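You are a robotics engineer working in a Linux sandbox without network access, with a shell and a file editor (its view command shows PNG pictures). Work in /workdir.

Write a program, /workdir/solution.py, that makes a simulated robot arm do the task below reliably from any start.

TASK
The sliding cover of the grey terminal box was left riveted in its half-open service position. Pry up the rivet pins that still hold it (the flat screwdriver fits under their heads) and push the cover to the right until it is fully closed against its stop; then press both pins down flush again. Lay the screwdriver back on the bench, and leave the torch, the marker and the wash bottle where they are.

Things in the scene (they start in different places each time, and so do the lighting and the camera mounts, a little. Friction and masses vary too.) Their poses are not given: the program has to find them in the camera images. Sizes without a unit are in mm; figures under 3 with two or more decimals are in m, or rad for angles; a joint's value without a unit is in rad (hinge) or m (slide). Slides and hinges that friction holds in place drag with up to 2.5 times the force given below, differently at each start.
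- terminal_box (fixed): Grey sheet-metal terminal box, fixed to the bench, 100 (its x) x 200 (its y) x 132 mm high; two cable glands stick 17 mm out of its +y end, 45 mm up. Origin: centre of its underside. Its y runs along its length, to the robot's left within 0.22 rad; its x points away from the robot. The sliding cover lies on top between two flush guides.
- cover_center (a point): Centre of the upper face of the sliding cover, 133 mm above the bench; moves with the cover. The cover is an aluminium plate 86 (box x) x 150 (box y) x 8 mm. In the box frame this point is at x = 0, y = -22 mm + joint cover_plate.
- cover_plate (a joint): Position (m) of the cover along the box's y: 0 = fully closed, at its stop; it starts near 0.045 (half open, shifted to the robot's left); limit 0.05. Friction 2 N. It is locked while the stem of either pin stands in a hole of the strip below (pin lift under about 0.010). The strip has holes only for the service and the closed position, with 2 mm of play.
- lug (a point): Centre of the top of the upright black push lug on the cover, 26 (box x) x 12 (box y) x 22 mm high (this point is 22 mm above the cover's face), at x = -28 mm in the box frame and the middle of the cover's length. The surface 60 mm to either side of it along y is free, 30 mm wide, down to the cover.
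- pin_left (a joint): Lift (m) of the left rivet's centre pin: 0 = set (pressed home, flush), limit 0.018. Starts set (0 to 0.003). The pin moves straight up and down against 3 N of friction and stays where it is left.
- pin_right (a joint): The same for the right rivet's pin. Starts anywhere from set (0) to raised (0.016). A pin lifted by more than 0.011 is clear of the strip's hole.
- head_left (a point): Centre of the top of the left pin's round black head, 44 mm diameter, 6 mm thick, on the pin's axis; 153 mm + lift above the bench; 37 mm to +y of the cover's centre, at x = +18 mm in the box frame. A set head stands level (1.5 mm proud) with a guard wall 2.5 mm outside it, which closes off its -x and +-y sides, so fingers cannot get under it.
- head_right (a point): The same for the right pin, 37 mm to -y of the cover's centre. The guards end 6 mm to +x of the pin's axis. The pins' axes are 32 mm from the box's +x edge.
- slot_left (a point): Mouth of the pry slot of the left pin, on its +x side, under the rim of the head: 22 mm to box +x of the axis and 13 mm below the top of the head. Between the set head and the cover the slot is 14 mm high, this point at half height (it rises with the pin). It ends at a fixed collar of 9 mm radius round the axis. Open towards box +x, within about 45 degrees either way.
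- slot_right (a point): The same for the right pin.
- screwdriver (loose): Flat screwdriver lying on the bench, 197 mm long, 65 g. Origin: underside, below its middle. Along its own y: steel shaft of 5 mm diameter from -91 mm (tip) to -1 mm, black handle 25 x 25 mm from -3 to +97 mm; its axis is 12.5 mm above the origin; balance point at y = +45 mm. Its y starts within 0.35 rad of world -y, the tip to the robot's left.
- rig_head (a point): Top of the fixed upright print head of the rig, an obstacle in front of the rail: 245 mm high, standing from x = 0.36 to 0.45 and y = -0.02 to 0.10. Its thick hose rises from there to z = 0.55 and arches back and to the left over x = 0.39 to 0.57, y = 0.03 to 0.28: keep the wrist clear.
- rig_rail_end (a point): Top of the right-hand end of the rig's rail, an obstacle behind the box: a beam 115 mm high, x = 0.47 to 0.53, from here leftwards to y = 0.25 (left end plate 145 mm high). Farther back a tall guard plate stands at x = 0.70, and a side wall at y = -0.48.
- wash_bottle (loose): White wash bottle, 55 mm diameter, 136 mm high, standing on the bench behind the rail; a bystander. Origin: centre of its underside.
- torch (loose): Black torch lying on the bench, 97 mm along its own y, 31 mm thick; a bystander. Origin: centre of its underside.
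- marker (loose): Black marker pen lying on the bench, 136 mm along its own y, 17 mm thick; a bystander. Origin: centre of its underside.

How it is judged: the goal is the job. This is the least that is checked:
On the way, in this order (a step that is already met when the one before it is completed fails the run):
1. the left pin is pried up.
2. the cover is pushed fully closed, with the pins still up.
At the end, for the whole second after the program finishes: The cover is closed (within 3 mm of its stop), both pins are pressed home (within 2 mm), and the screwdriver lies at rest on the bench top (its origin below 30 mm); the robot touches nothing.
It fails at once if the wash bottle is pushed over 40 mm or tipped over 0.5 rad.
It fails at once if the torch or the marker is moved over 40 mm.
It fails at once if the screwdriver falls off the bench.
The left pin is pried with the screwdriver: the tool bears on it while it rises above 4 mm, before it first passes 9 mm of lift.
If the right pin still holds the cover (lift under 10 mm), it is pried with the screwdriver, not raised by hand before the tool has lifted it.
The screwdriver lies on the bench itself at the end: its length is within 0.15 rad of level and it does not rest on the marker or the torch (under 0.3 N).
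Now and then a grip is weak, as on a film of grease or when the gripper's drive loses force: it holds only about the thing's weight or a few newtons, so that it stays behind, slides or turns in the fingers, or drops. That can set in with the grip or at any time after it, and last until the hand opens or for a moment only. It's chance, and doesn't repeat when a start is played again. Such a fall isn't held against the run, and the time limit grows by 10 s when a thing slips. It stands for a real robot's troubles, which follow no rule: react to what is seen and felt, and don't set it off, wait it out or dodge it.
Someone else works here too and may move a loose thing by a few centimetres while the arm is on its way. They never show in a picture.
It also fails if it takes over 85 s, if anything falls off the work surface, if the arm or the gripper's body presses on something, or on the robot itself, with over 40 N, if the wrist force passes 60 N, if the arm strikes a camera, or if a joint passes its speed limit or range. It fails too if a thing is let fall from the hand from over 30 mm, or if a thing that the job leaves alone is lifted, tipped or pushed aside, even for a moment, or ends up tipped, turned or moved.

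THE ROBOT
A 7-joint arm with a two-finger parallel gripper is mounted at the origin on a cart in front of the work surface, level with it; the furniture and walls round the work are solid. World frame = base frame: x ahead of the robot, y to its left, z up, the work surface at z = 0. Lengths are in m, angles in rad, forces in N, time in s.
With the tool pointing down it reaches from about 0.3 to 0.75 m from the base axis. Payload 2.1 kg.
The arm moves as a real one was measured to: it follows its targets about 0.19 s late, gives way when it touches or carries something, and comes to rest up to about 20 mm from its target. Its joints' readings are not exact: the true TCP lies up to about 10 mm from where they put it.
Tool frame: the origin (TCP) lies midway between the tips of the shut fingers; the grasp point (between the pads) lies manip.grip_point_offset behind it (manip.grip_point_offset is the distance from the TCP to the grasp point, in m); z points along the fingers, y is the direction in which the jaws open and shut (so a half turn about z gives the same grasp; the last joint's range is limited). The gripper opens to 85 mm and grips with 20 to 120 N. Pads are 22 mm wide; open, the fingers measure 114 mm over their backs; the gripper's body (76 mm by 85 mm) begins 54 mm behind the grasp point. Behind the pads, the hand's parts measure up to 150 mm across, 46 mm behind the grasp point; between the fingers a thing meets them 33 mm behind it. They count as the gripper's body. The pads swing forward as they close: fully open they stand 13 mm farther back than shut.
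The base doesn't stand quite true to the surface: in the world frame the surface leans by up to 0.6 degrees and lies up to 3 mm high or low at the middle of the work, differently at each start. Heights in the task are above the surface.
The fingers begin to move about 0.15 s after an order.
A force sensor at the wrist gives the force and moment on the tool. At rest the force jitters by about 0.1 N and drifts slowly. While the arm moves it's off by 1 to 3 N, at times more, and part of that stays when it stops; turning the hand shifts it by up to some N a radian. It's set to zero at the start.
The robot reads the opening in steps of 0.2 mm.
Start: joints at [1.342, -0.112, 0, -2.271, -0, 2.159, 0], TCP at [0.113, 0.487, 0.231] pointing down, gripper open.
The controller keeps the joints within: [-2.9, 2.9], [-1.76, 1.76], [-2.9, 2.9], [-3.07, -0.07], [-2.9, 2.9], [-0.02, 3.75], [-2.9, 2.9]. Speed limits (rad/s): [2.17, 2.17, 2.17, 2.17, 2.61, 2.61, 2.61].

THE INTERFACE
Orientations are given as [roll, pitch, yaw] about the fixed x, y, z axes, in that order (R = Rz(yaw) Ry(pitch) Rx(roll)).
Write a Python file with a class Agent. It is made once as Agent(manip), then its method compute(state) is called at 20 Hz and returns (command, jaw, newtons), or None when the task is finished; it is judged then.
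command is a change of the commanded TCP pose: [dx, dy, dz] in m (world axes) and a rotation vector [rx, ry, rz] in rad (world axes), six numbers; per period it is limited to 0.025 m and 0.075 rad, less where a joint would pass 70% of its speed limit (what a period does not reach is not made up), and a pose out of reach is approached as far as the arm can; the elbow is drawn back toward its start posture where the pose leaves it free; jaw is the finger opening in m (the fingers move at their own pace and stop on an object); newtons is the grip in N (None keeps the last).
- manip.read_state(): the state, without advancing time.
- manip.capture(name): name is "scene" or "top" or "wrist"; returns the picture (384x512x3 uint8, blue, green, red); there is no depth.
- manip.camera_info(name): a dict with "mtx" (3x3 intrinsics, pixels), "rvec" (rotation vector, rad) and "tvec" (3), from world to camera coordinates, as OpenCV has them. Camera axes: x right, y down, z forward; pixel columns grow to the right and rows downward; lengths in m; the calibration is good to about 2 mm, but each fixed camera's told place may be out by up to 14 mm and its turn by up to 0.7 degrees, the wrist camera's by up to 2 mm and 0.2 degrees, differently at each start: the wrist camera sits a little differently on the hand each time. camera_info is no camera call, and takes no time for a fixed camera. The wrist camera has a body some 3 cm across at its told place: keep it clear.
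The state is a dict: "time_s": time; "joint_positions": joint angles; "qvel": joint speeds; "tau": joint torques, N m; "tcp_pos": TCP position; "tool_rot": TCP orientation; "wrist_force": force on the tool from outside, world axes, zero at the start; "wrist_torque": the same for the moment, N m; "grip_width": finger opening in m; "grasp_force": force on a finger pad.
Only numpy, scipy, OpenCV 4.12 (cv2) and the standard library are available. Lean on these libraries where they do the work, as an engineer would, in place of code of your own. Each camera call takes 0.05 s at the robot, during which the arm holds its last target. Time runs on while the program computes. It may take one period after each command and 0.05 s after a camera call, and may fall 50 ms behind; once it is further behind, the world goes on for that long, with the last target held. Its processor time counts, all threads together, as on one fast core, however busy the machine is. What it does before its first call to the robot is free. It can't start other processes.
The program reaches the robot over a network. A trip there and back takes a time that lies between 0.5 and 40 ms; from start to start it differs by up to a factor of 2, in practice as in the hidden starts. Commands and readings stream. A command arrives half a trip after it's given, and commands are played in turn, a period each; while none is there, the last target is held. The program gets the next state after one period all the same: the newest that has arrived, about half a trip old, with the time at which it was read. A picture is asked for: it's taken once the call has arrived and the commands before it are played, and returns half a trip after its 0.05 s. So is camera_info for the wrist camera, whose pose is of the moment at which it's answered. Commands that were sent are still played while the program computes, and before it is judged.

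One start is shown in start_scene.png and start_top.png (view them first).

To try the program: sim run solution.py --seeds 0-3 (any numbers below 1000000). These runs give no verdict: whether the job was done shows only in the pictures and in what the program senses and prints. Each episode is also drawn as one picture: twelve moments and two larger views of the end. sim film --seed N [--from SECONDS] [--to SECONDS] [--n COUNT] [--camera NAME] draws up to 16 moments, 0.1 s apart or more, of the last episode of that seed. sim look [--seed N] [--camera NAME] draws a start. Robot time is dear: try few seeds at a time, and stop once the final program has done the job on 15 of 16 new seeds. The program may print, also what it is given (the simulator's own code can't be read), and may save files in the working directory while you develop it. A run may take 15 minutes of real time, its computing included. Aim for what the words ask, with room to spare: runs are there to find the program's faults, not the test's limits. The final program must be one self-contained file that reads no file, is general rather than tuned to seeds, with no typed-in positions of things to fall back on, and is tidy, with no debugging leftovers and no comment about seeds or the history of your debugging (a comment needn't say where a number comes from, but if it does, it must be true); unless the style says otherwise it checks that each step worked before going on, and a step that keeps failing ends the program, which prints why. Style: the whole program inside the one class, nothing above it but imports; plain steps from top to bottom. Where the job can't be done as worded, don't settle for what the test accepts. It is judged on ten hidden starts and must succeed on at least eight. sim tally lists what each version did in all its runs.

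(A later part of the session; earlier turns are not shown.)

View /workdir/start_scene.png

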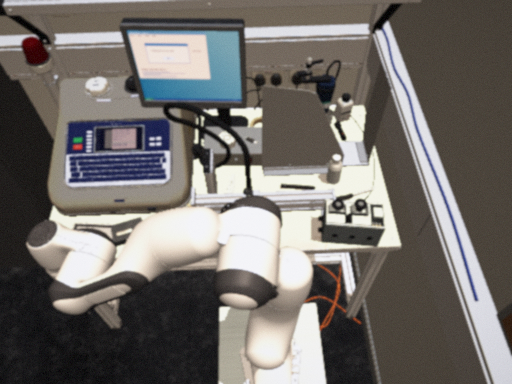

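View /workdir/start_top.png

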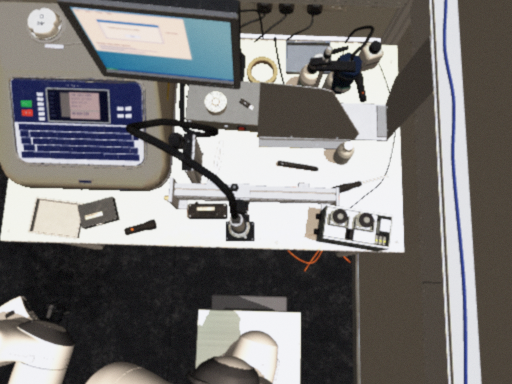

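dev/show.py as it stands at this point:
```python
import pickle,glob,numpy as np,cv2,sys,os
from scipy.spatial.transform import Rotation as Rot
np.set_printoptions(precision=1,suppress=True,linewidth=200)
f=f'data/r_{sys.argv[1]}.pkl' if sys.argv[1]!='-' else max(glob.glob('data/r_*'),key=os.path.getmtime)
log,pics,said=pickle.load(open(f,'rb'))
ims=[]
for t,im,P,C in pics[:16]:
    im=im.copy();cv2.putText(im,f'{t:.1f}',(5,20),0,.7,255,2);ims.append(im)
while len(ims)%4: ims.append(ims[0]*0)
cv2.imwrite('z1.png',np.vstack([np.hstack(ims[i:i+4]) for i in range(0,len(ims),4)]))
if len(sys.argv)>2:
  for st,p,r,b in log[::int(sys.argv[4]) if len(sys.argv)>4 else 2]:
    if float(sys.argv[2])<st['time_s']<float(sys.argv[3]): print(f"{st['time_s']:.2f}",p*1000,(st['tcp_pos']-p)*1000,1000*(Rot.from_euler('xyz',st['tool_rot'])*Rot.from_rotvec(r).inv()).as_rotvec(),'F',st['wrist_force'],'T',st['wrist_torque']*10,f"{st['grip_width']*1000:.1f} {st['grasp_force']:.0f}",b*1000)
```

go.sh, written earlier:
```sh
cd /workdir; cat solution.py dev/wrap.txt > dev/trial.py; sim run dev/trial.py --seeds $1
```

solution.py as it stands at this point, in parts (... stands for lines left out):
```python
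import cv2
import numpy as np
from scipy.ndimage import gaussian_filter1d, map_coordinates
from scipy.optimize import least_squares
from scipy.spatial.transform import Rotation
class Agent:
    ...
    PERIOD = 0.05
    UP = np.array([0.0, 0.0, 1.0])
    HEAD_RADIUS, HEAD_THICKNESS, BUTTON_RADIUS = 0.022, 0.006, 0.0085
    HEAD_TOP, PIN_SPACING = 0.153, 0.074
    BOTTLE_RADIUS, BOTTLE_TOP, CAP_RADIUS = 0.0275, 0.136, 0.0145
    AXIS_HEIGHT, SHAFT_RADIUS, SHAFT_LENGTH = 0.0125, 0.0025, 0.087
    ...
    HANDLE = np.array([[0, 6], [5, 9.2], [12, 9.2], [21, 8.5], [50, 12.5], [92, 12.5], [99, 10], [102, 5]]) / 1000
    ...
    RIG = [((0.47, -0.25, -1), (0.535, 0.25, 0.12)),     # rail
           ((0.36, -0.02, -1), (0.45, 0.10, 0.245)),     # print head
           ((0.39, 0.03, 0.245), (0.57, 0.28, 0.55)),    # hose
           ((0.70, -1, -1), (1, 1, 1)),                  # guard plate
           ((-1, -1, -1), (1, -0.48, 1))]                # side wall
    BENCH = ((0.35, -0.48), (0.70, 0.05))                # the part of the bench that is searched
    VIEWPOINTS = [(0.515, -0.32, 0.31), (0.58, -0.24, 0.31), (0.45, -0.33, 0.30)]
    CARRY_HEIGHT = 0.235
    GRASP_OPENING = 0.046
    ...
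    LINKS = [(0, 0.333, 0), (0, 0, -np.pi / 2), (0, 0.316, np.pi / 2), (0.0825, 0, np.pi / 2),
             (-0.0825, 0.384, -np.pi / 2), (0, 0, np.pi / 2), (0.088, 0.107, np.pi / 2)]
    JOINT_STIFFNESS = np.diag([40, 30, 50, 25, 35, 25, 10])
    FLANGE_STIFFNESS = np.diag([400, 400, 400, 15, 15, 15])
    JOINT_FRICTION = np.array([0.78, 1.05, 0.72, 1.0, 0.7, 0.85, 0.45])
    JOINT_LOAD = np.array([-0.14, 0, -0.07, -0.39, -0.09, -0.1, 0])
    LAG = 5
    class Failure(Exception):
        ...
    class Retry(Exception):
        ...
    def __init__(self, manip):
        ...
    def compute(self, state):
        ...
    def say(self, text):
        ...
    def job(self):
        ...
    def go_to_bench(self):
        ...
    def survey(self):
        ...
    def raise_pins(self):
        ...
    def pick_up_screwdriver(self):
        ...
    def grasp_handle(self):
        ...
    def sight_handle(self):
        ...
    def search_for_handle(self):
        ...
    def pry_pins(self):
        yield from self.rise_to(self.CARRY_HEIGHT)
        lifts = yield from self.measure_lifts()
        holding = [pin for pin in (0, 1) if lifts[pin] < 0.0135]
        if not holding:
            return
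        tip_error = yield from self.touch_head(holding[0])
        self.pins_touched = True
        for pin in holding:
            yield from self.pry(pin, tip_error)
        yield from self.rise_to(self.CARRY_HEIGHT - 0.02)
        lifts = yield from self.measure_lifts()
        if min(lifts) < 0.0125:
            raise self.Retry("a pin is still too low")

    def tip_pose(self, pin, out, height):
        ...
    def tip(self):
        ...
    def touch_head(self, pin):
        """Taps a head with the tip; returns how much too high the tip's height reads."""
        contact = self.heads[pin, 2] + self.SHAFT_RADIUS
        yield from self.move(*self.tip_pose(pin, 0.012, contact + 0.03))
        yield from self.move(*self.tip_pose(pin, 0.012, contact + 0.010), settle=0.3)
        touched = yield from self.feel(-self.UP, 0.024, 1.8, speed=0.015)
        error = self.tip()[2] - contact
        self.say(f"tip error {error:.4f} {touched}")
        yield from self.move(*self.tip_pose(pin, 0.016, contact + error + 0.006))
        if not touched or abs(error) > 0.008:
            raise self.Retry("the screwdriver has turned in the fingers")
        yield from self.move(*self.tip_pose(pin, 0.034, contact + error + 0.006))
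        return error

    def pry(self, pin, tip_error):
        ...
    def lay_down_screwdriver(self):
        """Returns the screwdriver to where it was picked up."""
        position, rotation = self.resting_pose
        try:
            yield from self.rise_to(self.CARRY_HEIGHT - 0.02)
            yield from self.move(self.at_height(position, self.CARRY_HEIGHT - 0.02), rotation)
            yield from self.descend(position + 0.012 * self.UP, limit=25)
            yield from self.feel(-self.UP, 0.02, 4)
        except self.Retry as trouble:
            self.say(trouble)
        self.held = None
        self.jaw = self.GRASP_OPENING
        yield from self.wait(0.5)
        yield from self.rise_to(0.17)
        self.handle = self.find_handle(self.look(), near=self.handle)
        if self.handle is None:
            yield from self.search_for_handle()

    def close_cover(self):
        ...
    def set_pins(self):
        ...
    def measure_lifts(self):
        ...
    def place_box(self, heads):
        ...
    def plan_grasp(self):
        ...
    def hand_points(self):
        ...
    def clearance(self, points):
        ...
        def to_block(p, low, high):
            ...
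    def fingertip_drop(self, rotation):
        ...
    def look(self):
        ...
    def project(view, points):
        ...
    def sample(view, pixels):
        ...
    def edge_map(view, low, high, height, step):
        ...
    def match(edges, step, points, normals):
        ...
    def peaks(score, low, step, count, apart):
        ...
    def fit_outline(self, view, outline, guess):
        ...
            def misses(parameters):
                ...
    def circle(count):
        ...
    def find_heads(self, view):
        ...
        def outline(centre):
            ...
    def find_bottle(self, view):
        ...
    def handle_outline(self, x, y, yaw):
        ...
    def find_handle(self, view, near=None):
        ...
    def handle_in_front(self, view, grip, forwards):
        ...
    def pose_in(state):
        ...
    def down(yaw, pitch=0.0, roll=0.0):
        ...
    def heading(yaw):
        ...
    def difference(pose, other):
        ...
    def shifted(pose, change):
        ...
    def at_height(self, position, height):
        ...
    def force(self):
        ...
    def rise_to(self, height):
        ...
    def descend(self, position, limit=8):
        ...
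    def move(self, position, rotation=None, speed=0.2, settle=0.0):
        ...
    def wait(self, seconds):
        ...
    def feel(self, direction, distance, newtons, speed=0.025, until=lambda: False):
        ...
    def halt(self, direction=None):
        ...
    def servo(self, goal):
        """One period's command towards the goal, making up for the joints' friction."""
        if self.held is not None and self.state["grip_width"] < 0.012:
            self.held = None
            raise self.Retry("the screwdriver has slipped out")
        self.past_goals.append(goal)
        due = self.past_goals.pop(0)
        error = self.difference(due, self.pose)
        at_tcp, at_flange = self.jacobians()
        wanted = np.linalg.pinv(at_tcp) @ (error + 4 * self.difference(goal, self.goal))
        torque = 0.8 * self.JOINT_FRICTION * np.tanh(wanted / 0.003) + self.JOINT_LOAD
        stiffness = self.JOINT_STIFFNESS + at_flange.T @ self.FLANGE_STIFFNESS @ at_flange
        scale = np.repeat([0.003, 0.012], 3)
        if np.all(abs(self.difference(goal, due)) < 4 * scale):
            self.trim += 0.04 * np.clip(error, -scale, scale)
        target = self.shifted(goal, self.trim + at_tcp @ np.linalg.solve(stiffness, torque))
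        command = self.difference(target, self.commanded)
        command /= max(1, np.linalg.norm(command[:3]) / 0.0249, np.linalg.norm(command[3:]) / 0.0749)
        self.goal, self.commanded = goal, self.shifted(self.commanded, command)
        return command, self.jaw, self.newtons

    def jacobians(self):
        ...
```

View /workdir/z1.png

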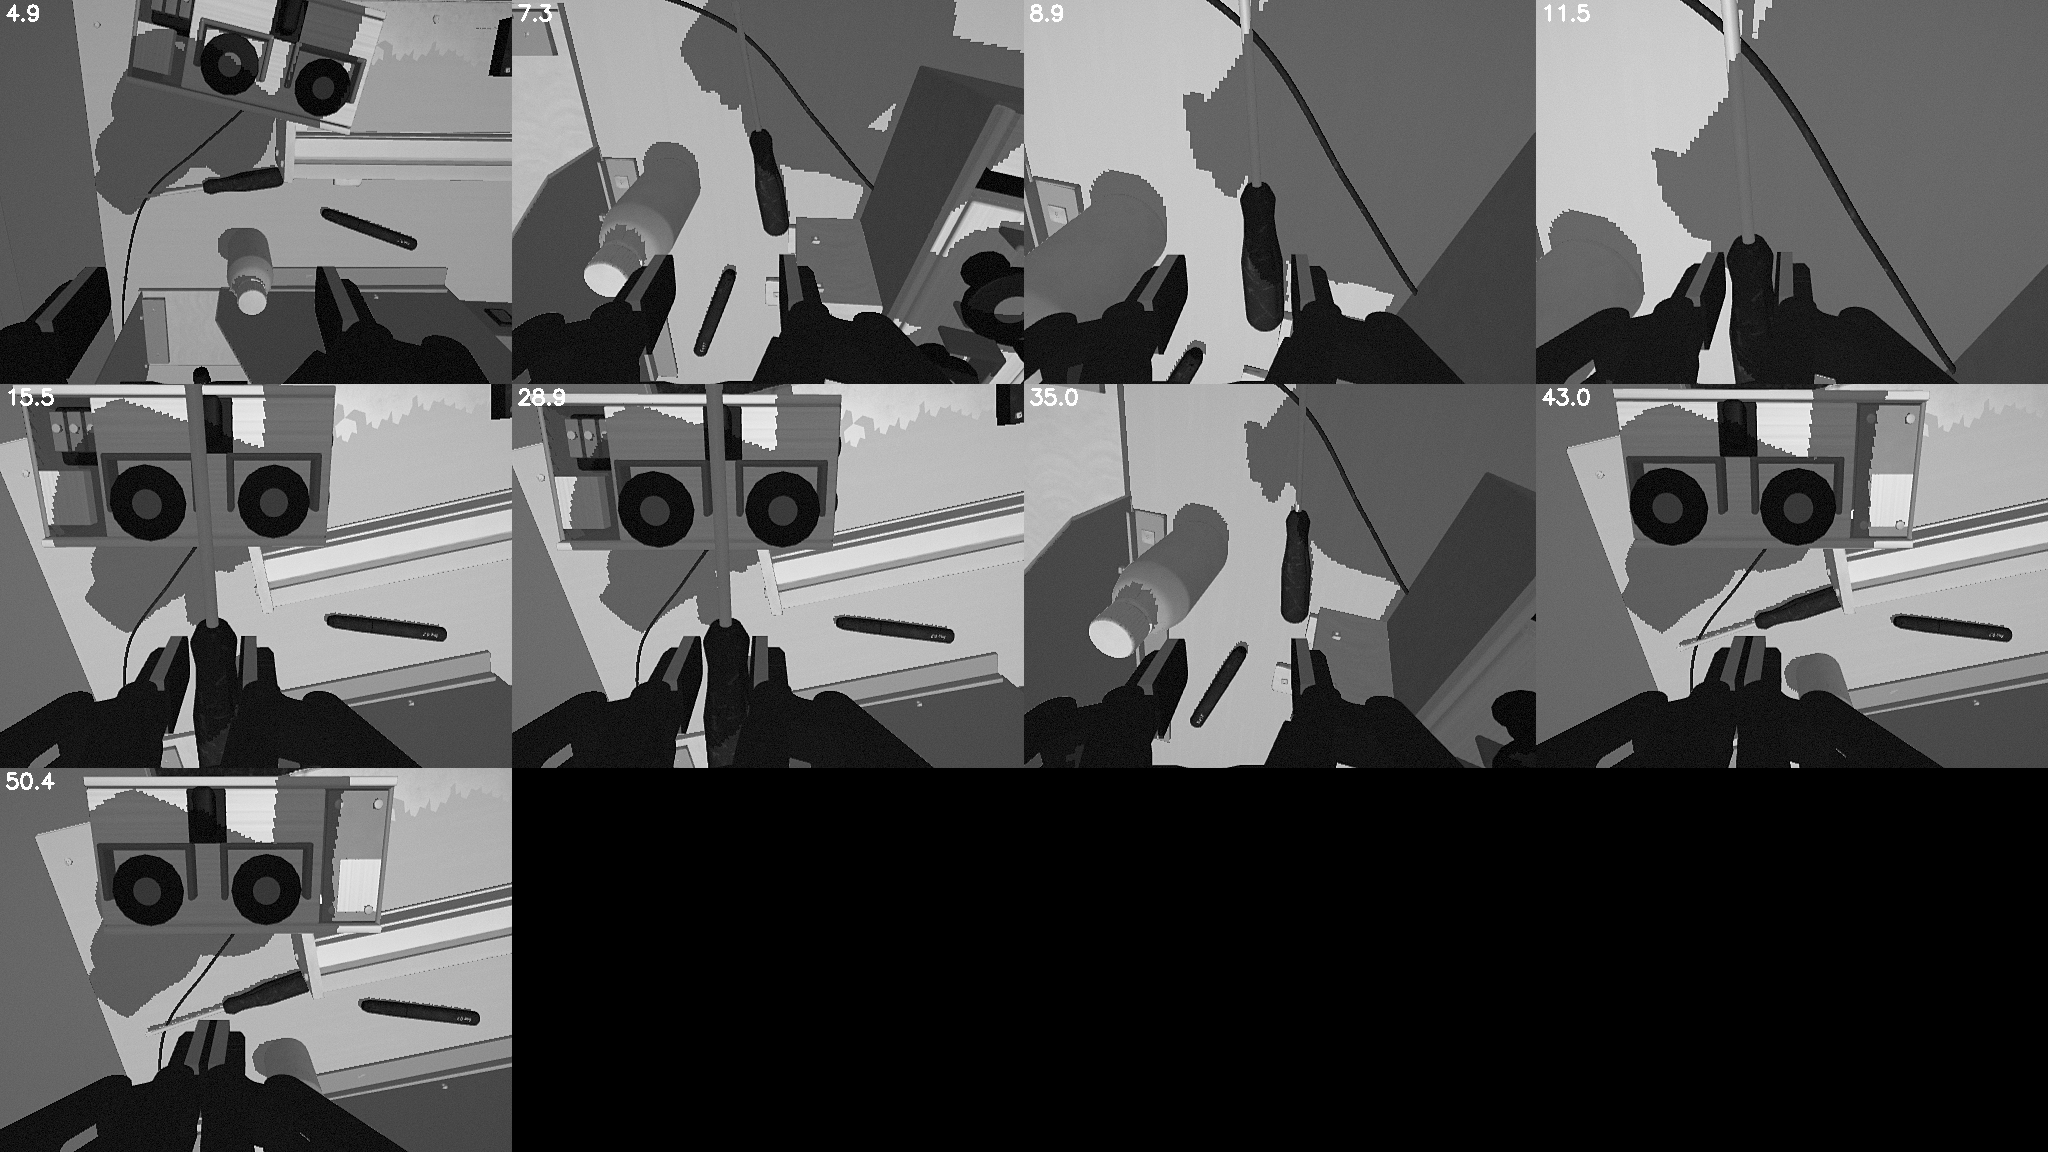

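```bash
cd /workdir; python3 - <<'E'
s=open('solution.py').read()
def rep(a,b):
    global s
    assert a in s,a
    s=s.replace(a,b)
rep("""contact + 0.010), settle=0.3)
        touched = yield from self.feel(-self.UP, 0.024, 1.8, speed=0.015)""","""contact + 0.007), settle=0.3)
        touched = yield from self.feel(-self.UP, 0.024, 1.8, speed=0.018)""")
rep("""        if not touched or abs(error) > 0.008:""","""        if not touched or not -0.013 < error < 0.006:""")
rep("""        try:
            yield from self.rise_to(self.CARRY_HEIGHT - 0.02)
            yield from self.move(self.at_height(position, self.CARRY_HEIGHT - 0.02), rotation)
            yield from self.descend(position + 0.012 * self.UP, limit=25)
            yield from self.feel(-self.UP, 0.02, 4)
        except""","""        try:
            if self.held is not None:
                yield from self.rise_to(self.CARRY_HEIGHT)
                yield from self.move(self.at_height(position, self.CARRY_HEIGHT), rotation)
                yield from self.descend(position + 0.012 * self.UP, limit=25)
                yield from self.feel(-self.UP, 0.02, 4)
        except""")
rep("""self.state["grip_width"] < 0.012""","""self.state["grip_width"] < 0.002""")
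open('solution.py','w').write(s)
E
cat > dev/pl.py <<'E'
import sys,numpy as np,time; sys.path.insert(0,'/workdir')
from solution import Agent
r=np.random.default_rng(0); a=Agent(None); out=[]
for i in range(150):
    a.bottle=np.array([r.uniform(.638,.658),r.uniform(-.315,-.285)]); a.box_yaw=r.uniform(-.22,.22); a.box_centre=np.array([r.uniform(.40,.415),r.uniform(-.33,-.22),0])
    sw=i%5==0
    h=np.array([r.uniform(.60,.625),r.uniform(-.16,-.13)]) if sw else np.array([r.uniform(.555,.58),r.uniform(-.38,-.35)])
    if i%2: t=r.uniform(0,6.3); h+=.03*np.array([np.cos(t),np.sin(t)]); h[1]=max(h[1],-.388)
    a.handle=np.r_[h,np.pi/2+r.uniform(-.33,.33)]
    t=time.time();p,R,c=a.plan_grasp(); e=R.as_euler('xyz'); out.append((c,sw,i%2,*(np.round([(e[0])%(2*np.pi)-np.pi,e[1],e[2]-a.handle[2],np.linalg.norm(p[:2]-h)],3)),*a.handle.round(3)))
print(time.time()-t)
out.sort()
np.set_printoptions(precision=3,suppress=True,linewidth=200); print(np.array(out[:25])); print(np.percentile([o[0] for o in out],[10,25,50])); print((abs(np.array(out)[:,3:6])>.01).mean(0))
E
python3 dev/pl.py; bash dev/go.sh 2,3,15,20 | grep -v cand
```

```text
0.0792379379272461
[[-0.014  1.     1.     0.2   -0.3    0.     0.02   0.574 -0.152  1.786]
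 [-0.01   1.     1.     0.2    0.     0.     0.018  0.58  -0.153  1.656]
 [-0.008  1.     1.     0.2   -0.3    0.     0.02   0.579 -0.126  1.762]
 [-0.001  0.     1.    -0.2   -0.3   -0.15   0.02   0.58  -0.334  1.609]
 [-0.     1.     1.     0.1    0.15   0.     0.053  0.581 -0.126  1.324]
 [ 0.     0.     1.     0.     0.    -0.     0.055  0.572 -0.331  1.863]
 [ 0.001  0.     1.     0.    -0.15  -0.15   0.02   0.585 -0.364  1.432]
 [ 0.001  1.     1.     0.1   -0.15   0.     0.02   0.599 -0.163  1.793]
 [ 0.001  0.     0.    -0.1   -0.15   0.     0.02   0.579 -0.365  1.521]
 [ 0.001  0.     1.     0.     0.     0.     0.035  0.56  -0.32   1.789]
 [ 0.001  0.     1.     0.    -0.3   -0.     0.022  0.588 -0.354  1.769]
 [ 0.002  1.     0.     0.1    0.     0.     0.018  0.6   -0.138  1.687]
 [ 0.003  1.     0.     0.1   -0.15   0.     0.02   0.602 -0.138  1.809]
 [ 0.004  0.     1.     0.    -0.3    0.     0.022  0.585 -0.355  1.648]
 [ 0.004  0.     0.     0.    -0.3   -0.15   0.022  0.58  -0.357  1.633]
 [ 0.005  0.     0.     0.    -0.3   -0.     0.022  0.56  -0.357  1.557]
 [ 0.005  0.     1.    -0.2    0.    -0.     0.018  0.567 -0.334  1.774]
 [ 0.006  1.     1.     0.     0.15   0.     0.053  0.59  -0.168  1.252]
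 [ 0.006  1.     0.     0.1    0.     0.     0.018  0.602 -0.153  1.62 ]
 [ 0.006  0.     1.    -0.2    0.15   0.15   0.054  0.595 -0.34   1.796]
 [ 0.006  0.     1.    -0.2   -0.3   -0.15   0.02   0.57  -0.338  1.735]
 [ 0.007  0.     1.     0.     0.    -0.15   0.018  0.588 -0.384  1.516]
 [ 0.007  0.     1.     0.     0.     0.     0.018  0.564 -0.388  1.803]
 [ 0.007  0.     1.     0.    -0.15  -0.15   0.02   0.589 -0.373  1.39 ]
 [ 0.008  1.     1.     0.    -0.15   0.     0.02   0.615 -0.162  1.845]]
[0.005 0.009 0.014]
[0.373 0.5   0.287]
seed 2: ran (48.58 s, 0.1 s of it while the program computed)
  peaks (forces smoothed over 0.04 s; joint_speed as a share of its limit): {'wrist_N': 21.12, 'joint_speed': 0.54}; upsets: ['screwdriver was moved 19 mm at 6.5 s']
  printed:
      4.9 s  heads [[0.4351, -0.2436, 0.1537], [0.4211, -0.3162, 0.1652]] bottle [ 0.646 -0.308] handle [ 0.555 -0.37   1.248]
      6.9 s  handle [ 0.571 -0.374  1.251] grasp [ 0.578 -0.355 -0.002] [ 3.14 -0.15  1.1 ] clearance 0.018
     10.1 s  floor -0.0007 bench -0.0008
     11.2 s  grip width 0.0240 force 108 front 0.019000000000000013
     14.5 s  pin lifts [ 1.5 10.1] mm [[0.4354, -0.2423, 0.1545], [0.4216, -0.315, 0.1631]]
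     16.8 s  tip error -0.0023 True
     17.9 s  tip at slot off by [-0.00294458  0.0005222  -0.00220242]
     20.5 s  depth 0.0089 hit True tip 0.0088 force [  0.9  -1.9 -11.6]
     22.4 s  tip at slot off by [-0.00119386 -0.00029001 -0.00024601]
     24.8 s  depth 0.0089 hit True tip 0.0071 force [  0.9  -1.7 -10.8]
     27.2 s  pin lifts [17.6 16.3] mm [[0.4348, -0.2419, 0.1706], [0.4213, -0.3147, 0.1693]]
     37.9 s  push True 0.0553 [ 0.1 14.4  6.5]
     40.0 s  pin lifts [18.7 17.1] mm [[0.4265, -0.2867, 0.1717], [0.4131, -0.3594, 0.17]]
     40.0 s  cover moved 45.5 mm
     42.7 s  press True -0.0013
     45.5 s  press True -0.0008
     47.1 s  pin lifts [-0.8 -2.2] mm [[0.4267, -0.2871, 0.1522], [0.4132, -0.3599, 0.1508]]
     47.1 s  done: cover closed, pins set, screwdriver on the bench
    log 5437
seed 3: ran (48.38 s, 0.28 s of it while the program computed)
  peaks (forces smoothed over 0.04 s; joint_speed as a share of its limit): {'wrist_N': 22.18, 'joint_speed': 0.54}; upsets: ['screwdriver was moved 25 mm at 5.9 s']
  printed:
      4.9 s  heads [[0.4179, -0.2459, 0.151], [0.4198, -0.3199, 0.1577]] bottle [ 0.649 -0.294] handle [ 0.565 -0.382  1.327]
      7.0 s  handle [ 0.553 -0.355  1.326] grasp [ 0.558 -0.336 -0.005] [ 3.14 -0.15  1.33] clearance 0.023
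     10.3 s  floor -0.0007 bench -0.0035
     11.4 s  grip width 0.0227 force 117 front 0.021500000000000016
     14.6 s  pin lifts [1.5 7.6] mm [[0.4185, -0.2439, 0.1509], [0.4207, -0.3179, 0.157]]
     16.8 s  tip error -0.0021 True
     18.0 s  tip at slot off by [-0.0032751   0.00049344 -0.00207988]
     20.3 s  depth 0.0095 hit True tip 0.0041 force [  2.3  -2.2 -12.1]
     22.2 s  tip at slot off by [-0.00139412 -0.00039965 -0.00085356]
     24.4 s  depth 0.0096 hit True tip 0.0042 force [  2.2  -1.2 -11.4]
     26.9 s  pin lifts [19.7 20.3] mm [[0.4176, -0.2438, 0.1691], [0.42, -0.3178, 0.1697]]
     37.6 s  push True 0.0546 [-4.3 14.3  9. ]
     39.7 s  pin lifts [20.5 21.2] mm [[0.4192, -0.2894, 0.1699], [0.4216, -0.3633, 0.1706]]
     39.7 s  cover moved 45.5 mm
     42.4 s  press True 0.0013
     45.4 s  press True 0.0014
     47.0 s  pin lifts [0.7 2.3] mm [[0.4196, -0.2898, 0.1501], [0.4219, -0.3638, 0.1517]]
     47.0 s  done: cover closed, pins set, screwdriver on the bench
    log 48915
seed 15: ran (45.86 s, 0.16 s of it while the program computed)
  peaks (forces smoothed over 0.04 s; joint_speed as a share of its limit): {'wrist_N': 22.67, 'joint_speed': 0.45}
  printed:
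      4.9 s  heads [[0.4399, -0.1874, 0.1538], [0.4246, -0.2599, 0.1746]] bottle [ 0.64  -0.306] handle [ 0.614 -0.169  1.445]
      7.2 s  handle [ 0.621 -0.162  1.453] grasp [ 0.623 -0.144 -0.004] [3.14 0.   1.45] clearance 0.007
     10.5 s  floor -0.0002 bench -0.0007
     11.6 s  grip width 0.0229 force 117 front 0.01650000000000001
     15.3 s  pin lifts [ 1.5 15.4] mm [[0.4404, -0.1839, 0.1525], [0.4252, -0.2563, 0.1664]]
     17.6 s  tip error -0.0024 True
     18.8 s  tip at slot off by [-0.00301385  0.00048148 -0.00173892]
     21.1 s  depth 0.0088 hit True tip 0.0035 force [  0.5  -1.8 -10.7]
     23.6 s  pin lifts [18.5 15.7] mm [[0.4395, -0.1836, 0.1695], [0.4246, -0.2561, 0.1667]]
     35.0 s  push True 0.0521 [-0.  14.9  4.7]
     37.1 s  pin lifts [19.7 16.6] mm [[0.4303, -0.2282, 0.1707], [0.4154, -0.3007, 0.1676]]
     37.1 s  cover moved 45.5 mm
     39.9 s  press True -0.0011
     42.9 s  press True -0.0005
     44.5 s  pin lifts [-0.5 -0.2] mm [[0.4306, -0.2288, 0.1505], [0.4156, -0.3012, 0.1508]]
     44.5 s  done: cover closed, pins set, screwdriver on the bench
    log 1295
seed 20: ran (49.85 s, 0.24 s of it while the program computed)
  peaks (forces smoothed over 0.04 s; joint_speed as a share of its limit): {'wrist_N': 30.2, 'joint_speed': 0.5}; upsets: ['screwdriver was moved 26 mm at 5.9 s']
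  printed:
      4.9 s  heads [[0.4274, -0.2698, 0.156], [0.4208, -0.3435, 0.1742]] bottle [ 0.645 -0.297] handle [ 0.562 -0.377  1.357]
      7.0 s  handle [ 0.54  -0.356  1.354] grasp [ 0.544 -0.339 -0.001] [-3.14  0.    1.35] clearance 0.020
     10.2 s  floor 0.0067 bench 0.0015
     11.3 s  grip width 0.0229 force 117 front 0.020500000000000015
     14.7 s  pin lifts [ 1.5 17.2] mm [[0.4275, -0.2682, 0.1575], [0.4214, -0.342, 0.1732]]
     17.0 s  tip error -0.0025 True
     18.2 s  tip at slot off by [-0.00336898  0.00051447 -0.00161677]
     20.6 s  depth 0.0089 hit True tip 0.0045 force [  1.8  -2.  -12.2]
     23.1 s  pin lifts [19.3 18.3] mm [[0.4269, -0.2679, 0.1753], [0.4211, -0.3417, 0.1743]]
     34.0 s  push True 0.0541 [-2.4 14.8  8.4]
     36.1 s  pin lifts [20.7 19.7] mm [[0.4231, -0.313, 0.1766], [0.4173, -0.3868, 0.1756]]
     36.1 s  cover moved 45.3 mm
     38.0 s  press True 0.0500
     40.5 s  press True 0.0012
     42.1 s  pin lifts [ 0.4 17.3] mm [[0.4236, -0.3136, 0.1564], [0.4176, -0.3874, 0.1733]]
     44.1 s  press True 0.0500
     45.2 s  pin lifts [ 0.2 17.2] mm [[0.4231, -0.3138, 0.1561], [0.417, -0.3875, 0.1732]]
     47.3 s  press True 0.0498
     48.4 s  pin lifts [ 0.4 17.3] mm [[0.423, -0.3138, 0.1564], [0.4169, -0.3876, 0.1732]]
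     48.4 s  stopped: a pin does not go home
    log 20815
seed 2 drawn, picture: /workdir/pics/film_14_2.png
seed 3 drawn, picture: /workdir/pics/film_14_3.png
seed 15 drawn, picture: /workdir/pics/film_14_15.png
seed 20 drawn, picture: /workdir/pics/film_14_20.png
4 run
```

```bash
cd /workdir; python3 dev/show.py 20815 36 39.5 1; sim film --seed 20 --from 36.5 --to 38.5 --n 6 --camera scene
```

View /workdir/pics/film_14_20.png

```text
36.01 [ 476.4 -338.4  238. ] [ 1.3  0.7 -1.1] [-2.6 -8.9  2.9] F [ 0.7  0.1 -0.3] T [-0.2  1.   0.1] 0.0 0 [ 1.4 -0.8  4.2 -9.6 -2.  -3.1]
36.06 [ 475.7 -339.   237.5] [ 2.3  1.1 -0.7] [-2.  -8.1  2.9] F [ 0.8 -0.3 -0.4] T [-0.2  1.3  0.2] 0.0 0 [ 1.3 -0.9  4.2 -9.5 -1.7 -3.2]
36.23 [ 473.6 -340.7  236. ] [4.6 2.7 1.5] [-1.4 -6.9  3. ] F [ 1.  -0.2 -0. ] T [-0.2  1.2  0.1] 0.0 0 [ 1.2 -0.9  4.2 -9.4 -1.4 -3.3]
36.28 [ 470.3 -343.4  233.8] [7.9 5.3 3.9] [-1.5 -6.9  3. ] F [ 1.  -0.1  0.3] T [0.1 1.1 0.2] 0.0 0 [ 1.2 -0.9  4.2 -9.4 -1.2 -3.5]
36.33 [ 466.1 -346.9  231. ] [12.1  8.7  6.8] [-1.5 -6.9  3. ] F [ 1.1 -0.2  0.3] T [0.  1.2 0.2] 0.0 0 [ 1.1 -0.9  4.2 -9.3 -0.9 -3.6]
36.38 [ 461.1 -350.9  227.6] [16.9 12.6 10.2] [-1.5 -6.8  2.6] F [0.9 0.1 0.1] T [0.3 0.9 0.2] 0.0 0 [ 1.1 -0.9  4.2 -9.3 -0.9 -3.6]
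36.43 [ 455.6 -355.4  223.9] [21.9 16.5 13.8] [-1.5 -6.5  1.2] F [ 1.  0. -0.] T [0.4 0.7 0.2] 0.0 0 [ 1.1 -0.9  4.2 -9.3 -0.9 -3.6]
36.48 [ 449.8 -360.1  220. ] [26.2 20.1 17. ] [-1.  -5.2 -1.2] F [1.1 0.  0.6] T [0.6 0.6 0.2] 0.0 0 [ 1.1 -0.9  4.2 -9.3 -0.9 -3.6]
36.53 [ 443.9 -365.   216. ] [29.7 23.  19.7] [-0.4 -3.7 -2.8] F [1.4 0.5 0.6] T [0.8 0.5 0.1] 0.0 0 [ 1.1 -0.9  4.2 -9.3 -0.9 -3.6]
36.58 [ 438.1 -369.7  212.1] [32.2 24.7 21.5] [-0.4 -2.8 -3.7] F [1.  0.4 0.4] T [0.7 0.4 0.1] 0.0 0 [ 1.1 -0.9  4.2 -9.3 -0.9 -3.6]
36.63 [ 432.6 -374.2  208.3] [33.3 25.1 22.3] [-0.7 -2.1 -4.1] F [1.2 0.2 0.1] T [0.6 0.4 0.1] 0.0 0 [ 1.1 -0.9  4.2 -9.3 -0.9 -3.6]
36.68 [ 427.7 -378.3  205. ] [33.1 24.4 22.2] [-1.1 -1.5 -4.4] F [ 0.4 -0.6 -0.2] T [0.4 0.7 0.1] 0.0 0 [ 1.1 -0.9  4.2 -9.3 -0.9 -3.6]
36.73 [ 423.5 -381.7  202.1] [31.3 22.5 21.2] [-1.5 -0.7 -4.8] F [ 0.3 -0.7 -0.1] T [0.1 0.8 0.1] 0.0 0 [ 1.1 -0.9  4.2 -9.3 -0.9 -3.6]
36.78 [ 420.2 -384.4  199.9] [28.1 19.6 19.4] [-1.9  0.1 -5.1] F [ 1.  -0.5  0.1] T [-0.   1.   0.2] 0.0 0 [ 1.1 -0.9  4.2 -9.3 -0.9 -3.6]
36.83 [ 418.1 -386.1  198.5] [23.5 15.8 16.7] [-2.2  0.9 -5.5] F [1.3 0.  0.7] T [-0.3  1.3  0.1] 0.0 0 [ 1.1 -0.9  4.2 -9.3 -0.9 -3.6]
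36.88 [ 417.3 -386.8  198. ] [17.8 11.3 13.3] [-2.4  1.8 -5.9] F [ 1.2  0.4 -0.5] T [-0.3  1.4  0.2] 0.0 0 [ 1.1 -0.9  4.2 -9.3 -0.9 -3.6]
36.93 [ 417.3 -386.8  196.8] [14.4  6.3 13.3] [-7.9 -3.9 -1.8] F [ 1.5 -0.3  2.7] T [-2.4 -0.5  0.4] 0.0 0 [ 1.  -0.8  4.1 -9.  -0.7 -3.5]
36.98 [ 417.3 -386.8  193.7] [11.4  2.5 16.1] [-11.3  -7.3  -1.3] F [1.3 1.  5.8] T [-3.7 -0.4  0.8] 0.0 0 [ 0.9 -0.7  4.  -8.5 -0.4 -3.5]
37.03 [ 417.3 -386.8  189.8] [ 8.7 -0.8 20. ] [-13.9  -9.6  -2.5] F [0.4 0.1 5.8] T [-4.2  0.1  0.2] 0.0 0 [ 0.7 -0.6  3.9 -8.1 -0.1 -3.4]
37.08 [ 417.3 -386.8  185.9] [ 6.7 -3.4 23.9] [-15.6 -11.1  -3. ] F [0.6 0.9 6.6] T [-3.6  0.2  1.1] 0.0 0 [ 0.7 -0.6  3.9 -8.1 -0.1 -3.4]
37.13 [ 417.3 -386.8  182.9] [ 5.9 -4.9 26.7] [-17.1 -12.6  -2.5] F [1.  0.8 7.4] T [-3.9 -0.3  1.2] 0.0 0 [ 0.7 -0.6  3.9 -8.1 -0.1 -3.4]
37.18 [ 417.3 -386.8  181.6] [ 6.1 -5.5 27.7] [-19.1 -14.7  -2.1] F [-1.3  1.7  9.8] T [-4.6  1.1 -0.9] 0.0 0 [ 0.7 -0.6  3.9 -8.1 -0.1 -3.4]
37.23 [ 417.3 -386.8  179.9] [ 6.7 -6.1 29.1] [-21.8 -17.7  -2.1] F [-2.   2.7 11.5] T [-4.9  1.1 -0.9] 0.0 0 [ 0.7 -0.6  3.9 -8.1 -0.1 -3.4]
37.28 [ 417.3 -386.8  178.1] [ 7.5 -6.8 30.5] [-25.2 -21.3  -2.1] F [-1.7  3.4 13.5] T [-5.6  0.8 -0.8] 0.0 0 [ 0.6 -0.5  3.8 -7.6  0.4 -3.3]
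37.33 [ 417.3 -386.8  176.4] [ 8.2 -7.5 31.9] [-28.6 -25.   -2.1] F [-2.   3.9 14.9] T [-6.   0.6 -0.8] 0.0 0 [ 0.5 -0.3  3.6 -7.1  0.9 -3.2]
37.38 [ 417.3 -386.8  174.6] [ 8.8 -8.  33.4] [-31.3 -27.9  -2.1] F [-2.1  4.2 15.6] T [-6.1  0.6 -0.8] 0.0 0 [ 0.4 -0.2  3.5 -6.6  1.4 -3.1]
37.43 [ 417.3 -386.8  172.9] [ 9.3 -8.4 34.9] [-33.5 -30.3  -2. ] F [-2.   4.3 16.5] T [-6.4  0.4 -0.6] 0.0 0 [ 0.3 -0.1  3.4 -6.1  1.9 -3. ]
37.48 [ 417.3 -386.8  171.1] [ 9.7 -8.8 36.5] [-35.4 -32.4  -2. ] F [-1.9  4.3 16.6] T [-6.9  0.2 -0.6] 0.0 0 [ 0.1  0.   3.3 -5.7  2.3 -3. ]
37.53 [ 417.3 -386.8  169.4] [10.  -9.1 38. ] [-37.1 -34.3  -2. ] F [-2.3  4.8 17.3] T [-7.2  0.2 -0.7] 0.0 0 [ 0.   0.1  3.2 -5.2  2.8 -2.9]
37.58 [ 417.3 -386.8  167.6] [10.4 -9.4 39.6] [-38.8 -36.1  -2. ] F [-2.3  4.9 18. ] T [-7.6  0.1 -0.8] 0.0 0 [-0.1  0.3  3.  -4.7  3.3 -2.8]
37.63 [ 417.3 -386.8  165.9] [10.7 -9.7 41.2] [-40.4 -37.9  -1.9] F [-2.6  4.6 19.1] T [-8.3  0.2 -0.9] 0.0 0 [-0.2  0.4  2.9 -4.2  3.8 -2.7]
37.68 [ 417.3 -386.8  164.1] [ 11.  -10.   42.8] [-42.1 -39.7  -1.9] F [-2.4  4.5 19.8] T [-8.8  0.  -0.9] 0.0 0 [-0.3  0.5  2.8 -3.7  4.3 -2.6]
37.73 [ 417.3 -386.8  162.4] [ 11.4 -10.3  44.4] [-43.7 -41.4  -1.9] F [-2.9  5.3 20.8] T [-9.3 -0.  -1. ] 0.0 0 [-0.5  0.6  2.7 -3.3  4.7 -2.6]
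37.78 [ 417.3 -386.8  160.6] [ 11.7 -10.6  45.9] [-45.3 -43.2  -1.8] F [-3.1  5.4 21.7] T [-9.6 -0.1 -1.1] 0.0 0 [-0.6  0.7  2.6 -2.8  5.2 -2.5]
37.83 [ 417.3 -386.8  158.9] [ 12.  -10.9  47.5] [-46.9 -45.   -1.8] F [-3.1  5.2 22.2] T [-10.2  -0.2  -1.2] 0.0 0 [-0.7  0.9  2.4 -2.3  5.7 -2.4]
37.88 [ 417.3 -386.8  157.1] [ 12.4 -11.2  49.1] [-48.5 -46.7  -1.8] F [-3.3  5.4 22.9] T [-10.7  -0.2  -1.3] 0.0 0 [-0.8  1.   2.3 -1.8  6.2 -2.3]
37.93 [ 417.3 -386.8  155.4] [ 12.7 -11.5  50.7] [-50.2 -48.5  -1.8] F [-3.7  5.6 23.6] T [-11.2  -0.3  -1.4] 0.0 0 [-0.9  1.1  2.2 -1.3  6.7 -2.3]
37.98 [ 417.4 -385.7  205.8] [ 13.  -12.8   0.1] [-51.8 -50.2  -1.7] F [-3.5  5.4 24.7] T [-11.6  -0.4  -1.4] 0.0 0 [ 0.6 -0.5  3.9 -7.6  0.4 -3.3]
38.03 [ 417.6 -382.7  205.5] [ 13.  -16.1   0.3] [-53.4 -52.   -1.7] F [-3.6  5.5 25.5] T [-12.1  -0.4  -1.5] 0.0 0 [ 0.5 -0.3  3.9 -7.1  0.9 -3.2]
38.08 [ 418. -378.  205.] [ 13.  -21.    0.6] [-55.  -53.8  -1.7] F [-4.   6.  26.3] T [-12.7  -0.4  -1.6] 0.0 0 [ 0.4 -0.2  3.9 -6.6  1.4 -3.2]
38.13 [ 418.5 -372.1  204.3] [ 12.8 -27.1   1.5] [-55.9 -54.8  -1.7] F [ 1.   0.7 18.5] T [-12.2  -2.5   0.3] 0.0 0 [ 0.4 -0.2  3.9 -6.6  1.4 -3.2]
38.18 [ 419.  -365.2  203.6] [ 11.9 -33.6   2.8] [-54.6 -53.5  -1.5] F [ 2.7 -1.6 11.5] T [-10.7  -3.5   0.6] 0.0 0 [ 0.4 -0.2  3.9 -6.6  1.4 -3.2]
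38.23 [ 419.6 -357.7  202.8] [  9.  -38.3   4.4] [-45.3 -43.7  -0.8] F [ 2.1 -2.   6.4] T [-6.1 -0.8  0.1] 0.0 0 [ 0.4 -0.2  3.9 -6.6  1.4 -3.2]
38.28 [ 420.2 -349.9  201.9] [  5.  -41.2   6.3] [-32.6 -30.7  -0.4] F [ 0.5 -1.3  2.9] T [-2.2  1.5 -0.1] 0.0 0 [ 0.4 -0.2  3.9 -6.6  1.4 -3.2]
38.33 [ 420.9 -342.   201.1] [  2.2 -43.5   8. ] [-21.5 -19.7  -0.8] F [ 0.5 -1.7  3.3] T [-2.2  2.   0. ] 0.0 0 [ 0.4 -0.2  3.9 -6.6  1.4 -3.2]
38.38 [ 421.4 -334.5  200.3] [  0.9 -45.3   9.3] [-14.6 -13.5  -1.4] F [ 0.9 -1.5  1.5] T [-1.3  1.4  0. ] 0.0 0 [ 0.4 -0.2  3.9 -6.6  1.4 -3.2]
38.43 [ 422.  -327.6  199.5] [  0.5 -45.4   9.1] [-9.1 -8.5 -1.7] F [ 0.8 -0.8  1.1] T [-0.7  1.7  0.1] 0.0 0 [ 0.4 -0.2  3.9 -6.6  1.4 -3.2]
38.48 [ 422.5 -321.7  198.9] [  0.6 -43.5   7.8] [-4.5 -4.4 -1.6] F [ 1.1 -1.1 -0.2] T [-0.5  1.2  0.1] 0.0 0 [ 0.4 -0.2  3.9 -6.6  1.4 -3.2]
38.53 [ 422.8 -317.1  198.4] [  0.8 -39.3   6. ] [ 0.5  0.5 -1.5] F [ 1.3  0.  -0.2] T [-0.   1.5  0.1] 0.0 0 [ 0.4 -0.2  3.9 -6.6  1.4 -3.2]
38.58 [ 423.1 -314.1  198.1] [  1.5 -33.5   4. ] [ 3.9  4.  -1.3] F [ 1.1 -0.1 -1.1] T [0.1 1.1 0.1] 0.0 0 [ 0.4 -0.2  3.9 -6.6  1.4 -3.2]
38.63 [ 423.1 -313.   198. ] [  2.7 -26.1   2.2] [ 5.7  5.8 -0.8] F [ 1.3 -0.5 -0.2] T [0.2 0.9 0.2] 0.0 0 [ 0.4 -0.2  3.9 -6.6  1.4 -3.2]
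38.68 [ 423.1 -313.   196.8] [  3.8 -18.3   1.8] [ 6.7  6.9 -0.2] F [ 1.3 -0.  -0.4] T [0.4 0.7 0.1] 0.0 0 [ 0.4 -0.2  3.9 -6.6  1.4 -3.2]
38.73 [ 423.1 -313.   194. ] [  4.5 -11.2   3.7] [7.  7.5 0.5] F [ 0.2  0.7 -0.4] T [0.8 0.7 0.1] 0.0 0 [ 0.3 -0.1  4.  -6.9  1.1 -3.2]
38.78 [ 423.1 -313.   190.3] [ 4.9 -5.5  6.8] [7.  7.6 1.2] F [ 1.1  1.2 -0.1] T [1.  0.7 0.2] 0.0 0 [ 0.1 -0.1  4.  -7.2  0.8 -3.2]
38.83 [ 423.1 -313.   186.6] [ 4.7 -1.4 10.4] [6.5 7.3 2.9] F [0.3 0.7 0.2] T [ 1.4  0.5 -0. ] 0.0 0 [ 0.  -0.1  4.1 -7.4  0.5 -3.3]
38.88 [ 423.1 -313.   183.8] [ 4.   0.7 13.2] [5.6 6.4 5.3] F [0.8 0.8 0.3] T [1.1 0.7 0.3] 0.0 0 [ 0.  -0.1  4.1 -7.4  0.5 -3.3]
38.93 [ 423.1 -313.   182.6] [ 2.9  1.4 14. ] [4.4 4.9 5.2] F [ 0.7 -0.2  0.7] T [0.2 1.3 0.2] 0.0 0 [ 0.  -0.1  4.1 -7.4  0.5 -3.3]
38.98 [ 423.1 -313.   180.9] [ 2.2  1.5 14.5] [3.  3.1 4.5] F [0.2 0.2 0.4] T [0.2 1.3 0.2] 0.0 0 [ 0.  -0.1  4.1 -7.4  0.5 -3.3]
39.03 [ 423.1 -313.   179.1] [ 1.5  1.4 14.2] [1.8 1.5 3.7] F [ 0.9 -0.6  0.1] T [-0.3  0.9  0.2] 0.0 0 [-0.  -0.1  3.9 -7.5  0.4 -3.5]
39.08 [ 423.1 -313.   177.4] [ 0.6  1.5 13.6] [1.  0.5 2.8] F [ 0.3 -1.2 -0.2] T [-0.4  1.1  0.1] 0.0 0 [-0.1 -0.2  3.8 -7.6  0.4 -3.6]
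39.13 [ 423.1 -313.   175.6] [-0.4  1.8 13.1] [0.8 0.2 2.1] F [ 0.  -0.6  0.7] T [-0.1  1.6  0.2] 0.0 0 [-0.  -0.2  3.7 -7.6  0.4 -3.7]
39.18 [ 423.1 -313.   173.9] [-1.1  2.  12.6] [0.9 0.2 1.7] F [-0.1 -0.2  0.3] T [0.  1.5 0. ] 0.0 0 [-0.  -0.3  3.6 -7.6  0.4 -3.7]
39.23 [ 423.1 -313.   172.1] [-1.3  2.2 12.1] [1.  0.3 1.6] F [ 0.6 -0.5 -0. ] T [0.  1.4 0.2] 0.0 0 [ 0.  -0.4  3.5 -7.7  0.4 -3.8]
39.28 [ 423.1 -313.   170.4] [-1.3  2.2 11.7] [1.1 0.4 1.6] F [ 0.5 -0.5  0.1] T [-0.   1.2  0.1] 0.0 0 [ 0.1 -0.5  3.3 -7.7  0.4 -3.9]
39.33 [ 423.1 -313.   168.6] [-1.2  2.1 11.2] [1.3 0.5 1.6] F [ 0.5 -0.4 -0.3] T [0.  1.2 0.1] 0.0 0 [ 0.1 -0.6  3.2 -7.8  0.3 -3.9]
39.38 [ 423.1 -313.   166.9] [-1.   2.  10.8] [1.5 0.6 1.6] F [ 0.3 -0.6 -0. ] T [-0.1  1.2  0.1] 0.0 0 [ 0.2 -0.7  3.2 -7.8  0.3 -4. ]
39.43 [ 423.1 -313.   165.1] [-0.8  1.8 10.5] [1.7 0.7 1.6] F [-0.9  0.5  4.9] T [1.2 4.1 0.1] -0.0 3 [ 0.2 -0.7  3.1 -7.9  0.3 -4.1]
39.48 [ 423.1 -313.   163.4] [-0.8  1.8 11.3] [2.2 1.3 1.5] F [-1.3  1.2  6.2] T [4.2 5.7 0.1] -0.0 3 [ 0.2 -0.8  3.  -8.   0.2 -4.1]
picture: /workdir/pics/part_1_20.png
```

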